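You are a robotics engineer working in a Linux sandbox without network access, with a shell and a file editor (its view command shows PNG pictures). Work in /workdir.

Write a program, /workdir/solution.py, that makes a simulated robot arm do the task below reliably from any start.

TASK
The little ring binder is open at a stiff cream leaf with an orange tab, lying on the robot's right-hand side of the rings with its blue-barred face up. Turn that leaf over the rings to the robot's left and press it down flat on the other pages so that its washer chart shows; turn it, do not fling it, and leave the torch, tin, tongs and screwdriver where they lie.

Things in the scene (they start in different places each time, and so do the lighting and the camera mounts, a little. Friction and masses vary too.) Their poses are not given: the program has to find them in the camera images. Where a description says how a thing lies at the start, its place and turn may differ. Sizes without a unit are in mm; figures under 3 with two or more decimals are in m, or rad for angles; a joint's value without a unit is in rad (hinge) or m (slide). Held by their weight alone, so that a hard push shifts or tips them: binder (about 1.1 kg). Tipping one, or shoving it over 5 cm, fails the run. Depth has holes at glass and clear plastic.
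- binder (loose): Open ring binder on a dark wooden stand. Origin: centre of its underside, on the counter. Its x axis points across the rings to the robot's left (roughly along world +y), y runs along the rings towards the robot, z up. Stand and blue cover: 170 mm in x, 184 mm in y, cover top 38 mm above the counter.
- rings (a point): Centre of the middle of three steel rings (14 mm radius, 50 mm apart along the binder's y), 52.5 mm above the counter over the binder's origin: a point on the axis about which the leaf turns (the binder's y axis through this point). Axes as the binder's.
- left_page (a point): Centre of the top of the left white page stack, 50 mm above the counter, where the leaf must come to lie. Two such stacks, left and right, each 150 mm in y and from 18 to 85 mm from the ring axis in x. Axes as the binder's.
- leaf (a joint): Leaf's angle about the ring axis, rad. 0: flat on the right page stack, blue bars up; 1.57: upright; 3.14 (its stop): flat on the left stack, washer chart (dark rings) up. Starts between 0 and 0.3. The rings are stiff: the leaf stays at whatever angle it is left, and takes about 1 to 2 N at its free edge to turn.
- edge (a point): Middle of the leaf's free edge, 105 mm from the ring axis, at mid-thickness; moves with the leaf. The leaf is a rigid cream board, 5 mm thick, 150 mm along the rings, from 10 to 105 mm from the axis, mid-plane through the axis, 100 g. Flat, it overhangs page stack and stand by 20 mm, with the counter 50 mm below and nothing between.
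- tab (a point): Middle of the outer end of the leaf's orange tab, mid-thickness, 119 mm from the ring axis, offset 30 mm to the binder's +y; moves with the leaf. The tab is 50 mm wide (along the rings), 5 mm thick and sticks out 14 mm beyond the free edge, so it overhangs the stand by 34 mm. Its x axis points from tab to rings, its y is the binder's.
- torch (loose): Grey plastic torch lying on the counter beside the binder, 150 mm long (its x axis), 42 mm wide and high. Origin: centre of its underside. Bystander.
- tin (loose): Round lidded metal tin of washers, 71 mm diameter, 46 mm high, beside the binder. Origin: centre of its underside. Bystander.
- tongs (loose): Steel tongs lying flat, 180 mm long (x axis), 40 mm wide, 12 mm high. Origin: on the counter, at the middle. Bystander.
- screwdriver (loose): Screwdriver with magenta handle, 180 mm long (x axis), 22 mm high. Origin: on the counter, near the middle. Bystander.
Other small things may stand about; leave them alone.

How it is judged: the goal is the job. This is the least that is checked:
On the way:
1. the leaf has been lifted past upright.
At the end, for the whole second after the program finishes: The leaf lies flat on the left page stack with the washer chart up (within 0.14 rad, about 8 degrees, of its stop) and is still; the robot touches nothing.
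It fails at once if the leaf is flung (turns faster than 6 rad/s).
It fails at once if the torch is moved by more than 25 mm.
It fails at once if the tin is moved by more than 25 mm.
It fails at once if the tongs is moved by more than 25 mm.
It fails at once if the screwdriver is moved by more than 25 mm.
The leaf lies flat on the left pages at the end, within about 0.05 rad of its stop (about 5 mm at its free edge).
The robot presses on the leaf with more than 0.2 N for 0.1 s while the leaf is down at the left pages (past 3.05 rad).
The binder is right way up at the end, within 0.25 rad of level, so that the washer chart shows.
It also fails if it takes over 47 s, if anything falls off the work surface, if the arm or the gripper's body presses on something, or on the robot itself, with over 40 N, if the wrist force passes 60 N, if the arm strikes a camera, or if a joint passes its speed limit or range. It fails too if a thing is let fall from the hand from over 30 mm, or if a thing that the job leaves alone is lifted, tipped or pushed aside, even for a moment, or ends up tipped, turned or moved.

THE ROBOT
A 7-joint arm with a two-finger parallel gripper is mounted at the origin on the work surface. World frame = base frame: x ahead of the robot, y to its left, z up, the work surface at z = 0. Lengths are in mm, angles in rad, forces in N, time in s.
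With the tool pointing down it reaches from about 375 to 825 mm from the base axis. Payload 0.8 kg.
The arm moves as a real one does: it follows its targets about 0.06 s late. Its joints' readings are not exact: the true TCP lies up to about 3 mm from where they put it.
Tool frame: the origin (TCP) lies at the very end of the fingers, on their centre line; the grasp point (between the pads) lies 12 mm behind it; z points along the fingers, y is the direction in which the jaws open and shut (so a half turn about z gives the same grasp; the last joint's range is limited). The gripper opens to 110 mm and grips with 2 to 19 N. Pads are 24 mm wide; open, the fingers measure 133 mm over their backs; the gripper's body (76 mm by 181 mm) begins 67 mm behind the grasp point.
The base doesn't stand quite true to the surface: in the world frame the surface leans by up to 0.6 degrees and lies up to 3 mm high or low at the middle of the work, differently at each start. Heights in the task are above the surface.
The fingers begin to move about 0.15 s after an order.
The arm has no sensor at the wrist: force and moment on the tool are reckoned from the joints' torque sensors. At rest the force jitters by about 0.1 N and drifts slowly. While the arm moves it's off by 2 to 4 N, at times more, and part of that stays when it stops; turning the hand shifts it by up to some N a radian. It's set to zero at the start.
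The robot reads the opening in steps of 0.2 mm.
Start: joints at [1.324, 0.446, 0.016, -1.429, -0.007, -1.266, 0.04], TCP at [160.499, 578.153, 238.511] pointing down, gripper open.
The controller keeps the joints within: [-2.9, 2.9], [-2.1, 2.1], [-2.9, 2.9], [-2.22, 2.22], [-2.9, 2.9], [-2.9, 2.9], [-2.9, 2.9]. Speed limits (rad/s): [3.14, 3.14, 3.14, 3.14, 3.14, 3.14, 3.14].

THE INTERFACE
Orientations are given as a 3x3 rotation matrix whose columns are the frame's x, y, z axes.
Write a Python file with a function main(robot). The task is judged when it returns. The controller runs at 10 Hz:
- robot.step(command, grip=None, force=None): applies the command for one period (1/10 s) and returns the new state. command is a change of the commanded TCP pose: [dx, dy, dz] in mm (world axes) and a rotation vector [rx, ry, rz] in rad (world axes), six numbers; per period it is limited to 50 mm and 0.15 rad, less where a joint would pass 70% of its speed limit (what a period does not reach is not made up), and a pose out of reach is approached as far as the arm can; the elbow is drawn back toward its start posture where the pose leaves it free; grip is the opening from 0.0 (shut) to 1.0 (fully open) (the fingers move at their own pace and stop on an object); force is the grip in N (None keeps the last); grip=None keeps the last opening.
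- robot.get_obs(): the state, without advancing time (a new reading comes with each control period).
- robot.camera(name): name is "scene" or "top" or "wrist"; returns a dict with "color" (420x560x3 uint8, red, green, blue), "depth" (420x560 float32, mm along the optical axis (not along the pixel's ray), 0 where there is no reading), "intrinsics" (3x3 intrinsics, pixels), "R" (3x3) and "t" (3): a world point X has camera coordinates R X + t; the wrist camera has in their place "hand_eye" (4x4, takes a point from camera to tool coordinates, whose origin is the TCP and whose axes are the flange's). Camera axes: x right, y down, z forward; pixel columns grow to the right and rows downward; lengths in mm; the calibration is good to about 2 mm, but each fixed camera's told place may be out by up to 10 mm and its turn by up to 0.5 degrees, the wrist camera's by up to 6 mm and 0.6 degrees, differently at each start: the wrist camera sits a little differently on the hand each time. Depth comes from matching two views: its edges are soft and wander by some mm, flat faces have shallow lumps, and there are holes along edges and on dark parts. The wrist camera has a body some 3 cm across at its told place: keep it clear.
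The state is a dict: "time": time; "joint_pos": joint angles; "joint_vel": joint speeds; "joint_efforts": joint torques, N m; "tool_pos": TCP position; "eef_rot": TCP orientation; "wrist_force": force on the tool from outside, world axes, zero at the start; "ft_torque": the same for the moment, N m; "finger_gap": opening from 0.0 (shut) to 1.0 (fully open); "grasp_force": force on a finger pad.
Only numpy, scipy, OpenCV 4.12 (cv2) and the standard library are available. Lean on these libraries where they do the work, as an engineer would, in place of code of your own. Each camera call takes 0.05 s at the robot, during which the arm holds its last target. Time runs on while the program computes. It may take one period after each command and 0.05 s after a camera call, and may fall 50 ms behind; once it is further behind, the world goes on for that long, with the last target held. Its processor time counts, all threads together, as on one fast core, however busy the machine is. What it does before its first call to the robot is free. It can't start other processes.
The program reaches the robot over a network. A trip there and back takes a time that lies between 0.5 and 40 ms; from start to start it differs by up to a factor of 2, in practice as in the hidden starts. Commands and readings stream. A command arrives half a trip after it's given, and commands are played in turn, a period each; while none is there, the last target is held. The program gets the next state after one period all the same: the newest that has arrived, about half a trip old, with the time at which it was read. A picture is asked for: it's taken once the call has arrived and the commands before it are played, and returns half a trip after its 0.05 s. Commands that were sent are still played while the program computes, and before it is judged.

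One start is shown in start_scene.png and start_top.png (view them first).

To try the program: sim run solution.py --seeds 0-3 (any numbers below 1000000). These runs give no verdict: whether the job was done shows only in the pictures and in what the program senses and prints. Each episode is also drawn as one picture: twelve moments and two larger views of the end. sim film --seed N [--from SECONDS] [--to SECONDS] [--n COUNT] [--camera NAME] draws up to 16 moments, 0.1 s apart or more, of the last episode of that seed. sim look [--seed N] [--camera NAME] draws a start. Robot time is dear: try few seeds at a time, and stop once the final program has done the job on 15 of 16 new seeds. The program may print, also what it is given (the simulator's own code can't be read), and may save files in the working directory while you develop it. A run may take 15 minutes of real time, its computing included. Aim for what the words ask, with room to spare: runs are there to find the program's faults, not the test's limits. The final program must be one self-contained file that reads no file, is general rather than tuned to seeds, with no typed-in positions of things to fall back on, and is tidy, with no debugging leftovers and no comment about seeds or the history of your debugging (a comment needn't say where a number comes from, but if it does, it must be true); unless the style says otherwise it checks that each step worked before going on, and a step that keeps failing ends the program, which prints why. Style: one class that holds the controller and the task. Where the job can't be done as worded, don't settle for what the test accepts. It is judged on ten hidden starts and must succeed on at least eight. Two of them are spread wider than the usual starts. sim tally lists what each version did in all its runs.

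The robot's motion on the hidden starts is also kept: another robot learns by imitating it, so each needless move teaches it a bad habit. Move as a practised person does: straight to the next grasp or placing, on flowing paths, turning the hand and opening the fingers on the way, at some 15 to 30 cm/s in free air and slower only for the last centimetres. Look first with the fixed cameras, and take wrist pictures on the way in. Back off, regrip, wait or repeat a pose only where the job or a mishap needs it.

View /workdir/start_scene.png

View /workdir/start_top.png

```bash
cd /workdir; ls -la; sim --help; sim run --help; sim look --help; sim film --help; nproc; python3 -c "import cv2,scipy,numpy;print(1)"; python3 -c "import matplotlib"
```

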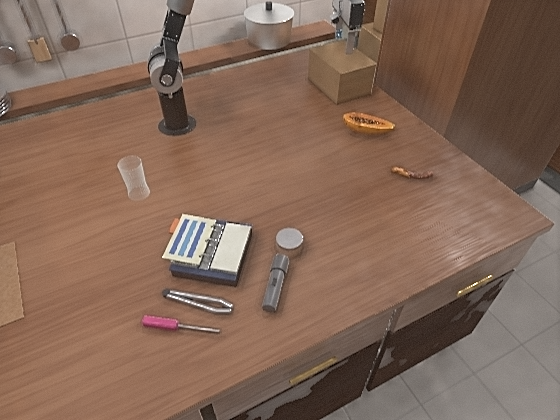

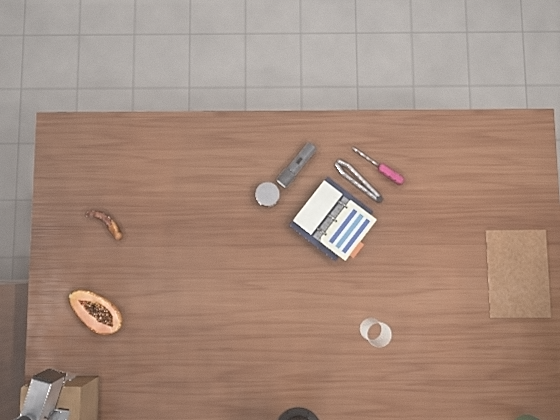

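```text
total 648
drwxr-xr-x  3 agent agent   4096 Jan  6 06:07 .
drwxr-xr-x 23 root  root    4096 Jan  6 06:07 ..
drwxr-xr-x  2 agent agent   4096 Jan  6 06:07 pics
-rw-r--r--  1 agent agent 341157 Jan  1  1970 start_scene.png
-rw-r--r--  1 agent agent 303290 Jan  1  1970 start_top.png
usage: sim [-h] {run,look,film,tally} ...

positional arguments:
  {run,look,film,tally}

options:
  -h, --help            show this help message and exit
usage: sim run [-h] [--seeds SEEDS] [--film] program

positional arguments:
  program

options:
  -h, --help     show this help message and exit
  --seeds SEEDS
  --film
usage: sim look [-h] [--seed SEED] [--camera CAMERA]

options:
  -h, --help       show this help message and exit
  --seed SEED
  --camera CAMERA
usage: sim film [-h] [--seed SEED] [--from START] [--to STOP] [--n N]
                [--camera CAMERA]

options:
  -h, --help       show this help message and exit
  --seed SEED
  --from START
  --to STOP
  --n N
  --camera CAMERA
4
1
Traceback (most recent call last):
  File "<string>", line 1, in <module>
    import matplotlib
ModuleNotFoundError: No module named 'matplotlib'
```

```bash
cd /workdir; mkdir -p data; cat > grab.py <<'E'
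import numpy as np, pickle, time, os
def main(robot):
    o=robot.get_obs()
    d={n:robot.camera(n) for n in ("scene","top","wrist")}
    d['obs']=o
    k=len(os.listdir('/workdir/data'))
    pickle.dump(d,open('/workdir/data/s_%d.pkl'%int(abs(d['top']['t'][0]*1000)),'wb'))
    print(int(abs(d['top']['t'][0]*1000)))
    np.set_printoptions(precision=3,suppress=True)
    print(o)
    for n in ("scene","top"):
        c=d[n];print(n,c['intrinsics'],c['R'],-c['R'].T@c['t'])
    print(d['wrist']['intrinsics'],d['wrist']['hand_eye'])
E
sim run grab.py --seeds 0; ls data pics; for s in 1 2 3; do sim look --seed $s --camera top; done
```

```text
seed 0: ran (1.51 s)
  peaks (forces smoothed over 0.04 s; joint_speed as a share of its limit): {'wrist_N': 0.1, 'joint_speed': 0.0}
  printed:
    61342
    {'time': 0.0, 'joint_pos': array([ 1.324,  0.447,  0.016, -1.43 , -0.007, -1.266,  0.04 ]), 'joint_vel': array([-0.004, -0.002, -0.003, -0.   ,  0.001,  0.006,  0.001]), 'joint_efforts': array([ -0.018, -21.17 ,  -0.572,   8.945,  -0.332,  -0.011,   0.004]), 'tool_pos': array([160.331, 577.823, 237.763]), 'eef_rot': array([[ 0.268,  0.964, -0.001],
           [ 0.964, -0.268, -0.001],
           [-0.001, -0.   , -1.   ]]), 'wrist_force': array([0., 0., 0.]), 'ft_torque': array([-0.001, -0.001, -0.002]), 'grasp_force': 0.0, 'finger_gap': 0.9994719592134014}
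    scene [[428.592   0.    274.608]
     [  0.    428.592 208.998]
     [  0.      0.      1.   ]] [[ 0.427  0.904  0.01 ]
     [ 0.673 -0.31  -0.672]
     [-0.604  0.294 -0.741]] [1298.355 -271.86   946.029]
    top [[483.878   0.    275.823]
     [  0.    483.878 218.116]
     [  0.      0.      1.   ]] [[-0.01  -1.    -0.004]
     [-0.996  0.011 -0.09 ]
     [ 0.09   0.004 -0.996]] [ 485.593   49.948 1450.25 ]
    [[399.845   0.    284.23 ]
     [  0.    399.845 210.979]
     [  0.      0.      1.   ]] [[   0.      -0.968   -0.25    67.193]
     [   1.       0.      -0.     -22.876]
     [   0.      -0.25     0.968 -151.652]
     [   0.       0.       0.       1.   ]]
1 run
data:
s_61342.pkl

pics:
picture: /workdir/pics/look_1.png
picture: /workdir/pics/look_2.png
picture: /workdir/pics/look_3.png
```

```bash
cd /workdir; for s in 4 5 6 7 8 9; do sim look --seed $s --camera top; done; python3 -c "
import cv2,numpy as np
im=[cv2.imread('pics/look_%d.png'%i) for i in range(1,10)]
print(im[0].shape)
im=[cv2.resize(i,(560,420)) for i in im]
cv2.imwrite('pics/m.png',np.vstack([np.hstack(im[i:i+3]) for i in (0,3,6)]))"; sim tally
```

View /workdir/pics/m.png

```text
picture: /workdir/pics/look_4.png
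picture: /workdir/pics/look_5.png
picture: /workdir/pics/look_6.png
picture: /workdir/pics/look_7.png
picture: /workdir/pics/look_8.png
picture: /workdir/pics/look_9.png
(420, 560, 3)
version 1, grab.py: 1 runs, on seeds 0; peak wrist force 0 N, highest fall 0 mm, largest shift of a thing to be left alone 0 mm
The program as it stands hasn't run.
```

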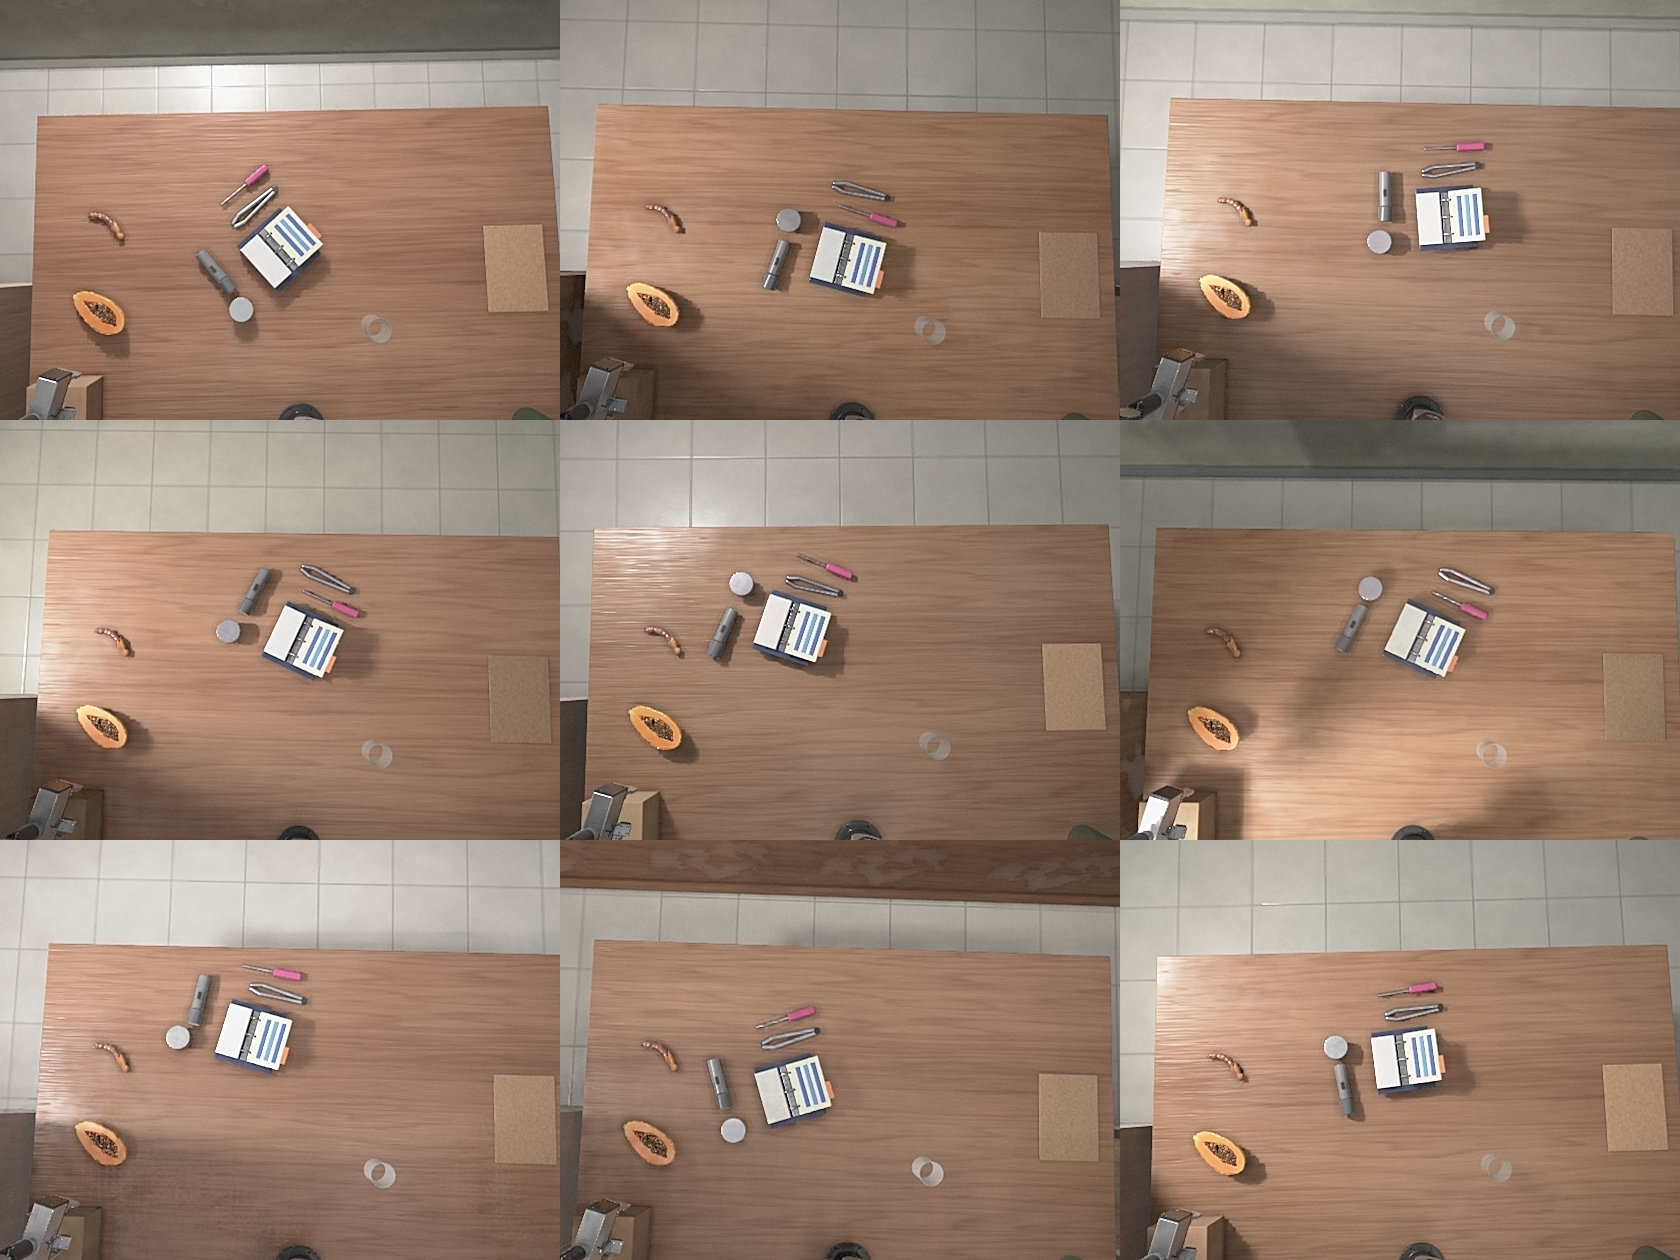

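```bash
cd /workdir; cat > v.py <<'E'
import pickle,numpy as np,cv2
d=pickle.load(open('data/s_61342.pkl','rb'))
def cloud(c):
    K=c['intrinsics'];v,u=np.mgrid[:420,:560];z=c['depth']
    P=np.dstack([(u-K[0,2])/K[0,0]*z,(v-K[1,2])/K[1,1]*z,z]);return (P-c['t'])@c['R']
rows=[]
for n,(x,y) in (('top',(260,160)),('scene',(100,140))):
    c=d[n];P=cloud(c);h=cv2.applyColorMap(np.clip((P[...,2]+20)*2.5,0,255).astype('u1'),cv2.COLORMAP_TURBO);h[c['depth']==0]=0
    rows.append(np.hstack([cv2.resize(i[y:y+190,x:x+190],(570,570),interpolation=cv2.INTER_NEAREST) for i in (c['color'][...,::-1],h)]))
w=d['wrist'];h=cv2.applyColorMap(np.clip(w['depth']*.6,0,255).astype('u1'),cv2.COLORMAP_TURBO)
col=np.zeros((1140,560,3),'u1');col[:420]=w['color'][...,::-1];col[570:990]=h
cv2.imwrite('pics/m.png',np.hstack([np.vstack(rows),col]))
def ray(c,u,v):
    return -c['R'].T@c['t'],c['R'].T@np.linalg.solve(c['intrinsics'],[u,v,1])
for a,b in (((378,333),(130,162)),((371,329),(138,193))):
    o1,r1=ray(d['top'],*a);o2,r2=ray(d['scene'],*b);s=np.linalg.lstsq(np.c_[r1,-r2],o2-o1,rcond=None)[0];print(o1+s[0]*r1,o2+s[1]*r2)
P=cloud(d['top']);print(P[390,85],P[310,95])
E
python3 v.py
```

View /workdir/pics/m.png

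```text
[ 290.66979451 -219.22574203  114.12586892] [ 285.23007558 -244.2508369   119.9609722 ]
[ 283.40484353 -225.21010476  -17.36405305] [ 277.90642491 -249.38041225  -12.07494599]
[140.17766164 584.1138067   85.36161725] [354.65591074 571.20285071  59.96859748]
```

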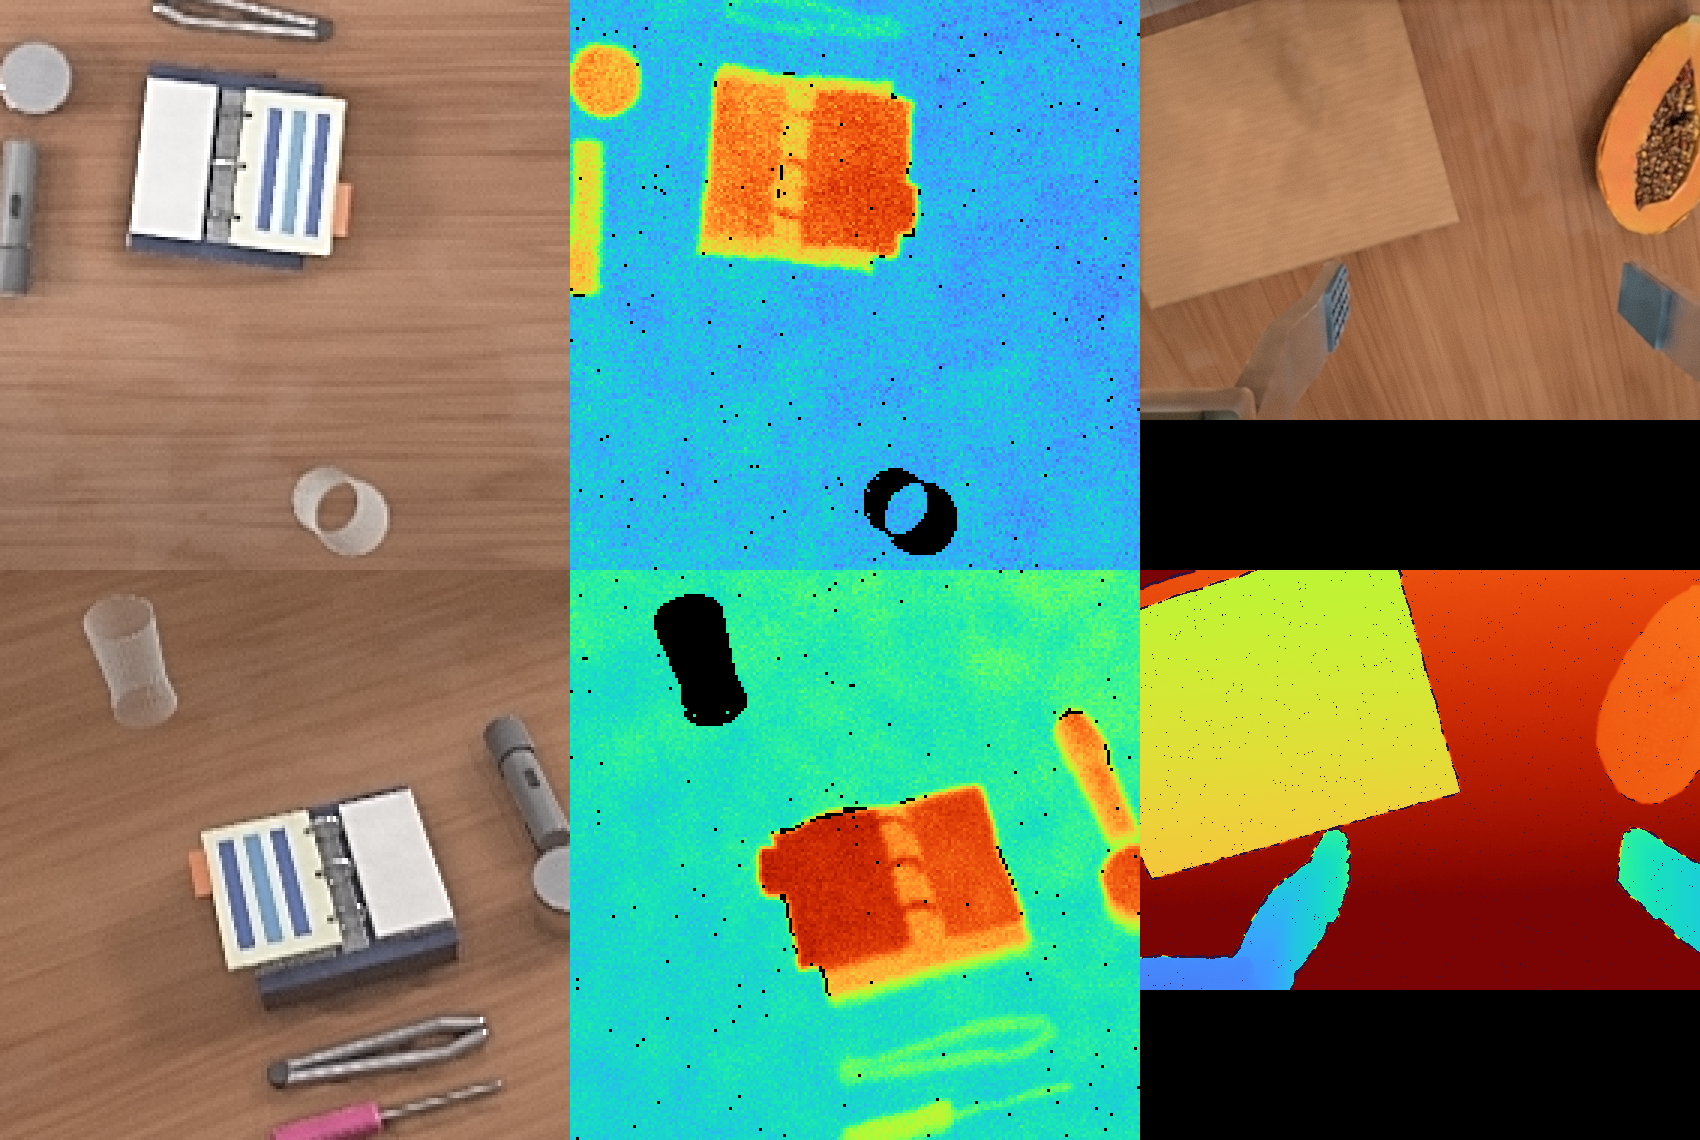

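```bash
cd /workdir; cat > v.py <<'E'
import pickle,numpy as np,cv2
np.set_printoptions(precision=1,suppress=True)
d=pickle.load(open('data/s_61342.pkl','rb'))
c=d['wrist'];K=c['intrinsics'];v,u=np.mgrid[:420,:560];z=c['depth']
P=np.dstack([(u-K[0,2])/K[0,0]*z,(v-K[1,2])/K[1,1]*z,z]);H=c['hand_eye'];P=P@H[:3,:3].T+H[:3,3]
m=(z>0)&(P[...,2]<15);m=cv2.erode(m.astype('u1'),np.ones((3,3)))>0
Q=P[m]
for s in(-1,1):
  for zz in range(8,-70,-4):
    q=Q[(Q[:,1]*s>0)&(abs(Q[:,2]-zz)<2)]
    if len(q)>3:print(s,zz,len(q),np.percentile(q[:,0],[1,99]),np.percentile(q[:,1],[1,99]))
im=cv2.resize(c['color'][...,::-1],None,fx=4,fy=4,interpolation=cv2.INTER_CUBIC)
for x in(-12,12):
  for y in(-55,55):
    for zz in (0,-24):
      p=K@(H[:3,:3].T@(np.array([x,y,zz])-H[:3,3]));p=p[:2]/p[2];cv2.circle(im,tuple((p*4+1.5).astype(int)),4,(0,255,0),-1)
cv2.imwrite('pics/m.png',im[900:,300:])
E
python3 v.py
```

View /workdir/pics/m.png

```text
-1 -4 25 [-9.4  9. ] [-60.3 -53.4]
-1 -8 117 [-10.   9.] [-60.8 -53.1]
-1 -12 163 [-9.5  9. ] [-60.6 -53. ]
-1 -16 198 [-10.9   8.9] [-60.8 -52.7]
-1 -20 218 [-11.1   9.2] [-61.2 -52.8]
-1 -24 255 [-11.6   9. ] [-60.7 -52.9]
-1 -28 329 [-14.5   8.9] [-59.9 -52.8]
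-1 -32 598 [-12.8   9. ] [-60.4 -53.4]
-1 -36 301 [-12.5   9.1] [-63.  -55.6]
-1 -40 505 [-13.6   9. ] [-62.8 -55.7]
-1 -44 586 [-13.4   9.2] [-63.4 -56.5]
-1 -48 674 [-13.3   9.2] [-65.2 -57.3]
-1 -52 690 [-13.5   9.3] [-65.5 -58.3]
-1 -56 458 [-13.6   9.4] [-65.5 -59. ]
-1 -60 472 [-12.1   9.4] [-65.8 -58.5]
-1 -64 566 [-11.4   9.5] [-65.2 -58.1]
-1 -68 554 [-8.2  9.5] [-65.2 -57.4]
1 -4 148 [-11.7   9.3] [55.8 62.3]
1 -8 358 [-12.4   9.5] [55.6 62.4]
1 -12 390 [-12.6   9.7] [55.8 62.7]
1 -16 430 [-12.9   9.5] [55.7 62.9]
1 -20 433 [-12.4   9.3] [55.7 63. ]
1 -24 489 [-12.9   9.5] [55.7 63.3]
1 -28 727 [-12.8   9.4] [55.8 62.8]
1 -32 777 [-13.4   9.6] [56.  64.2]
1 -36 610 [-13.7   9.6] [58.6 63.8]
1 -40 849 [-13.7   9.3] [58.7 61.8]
1 -44 315 [-14.    4.3] [59.8 62.2]
```

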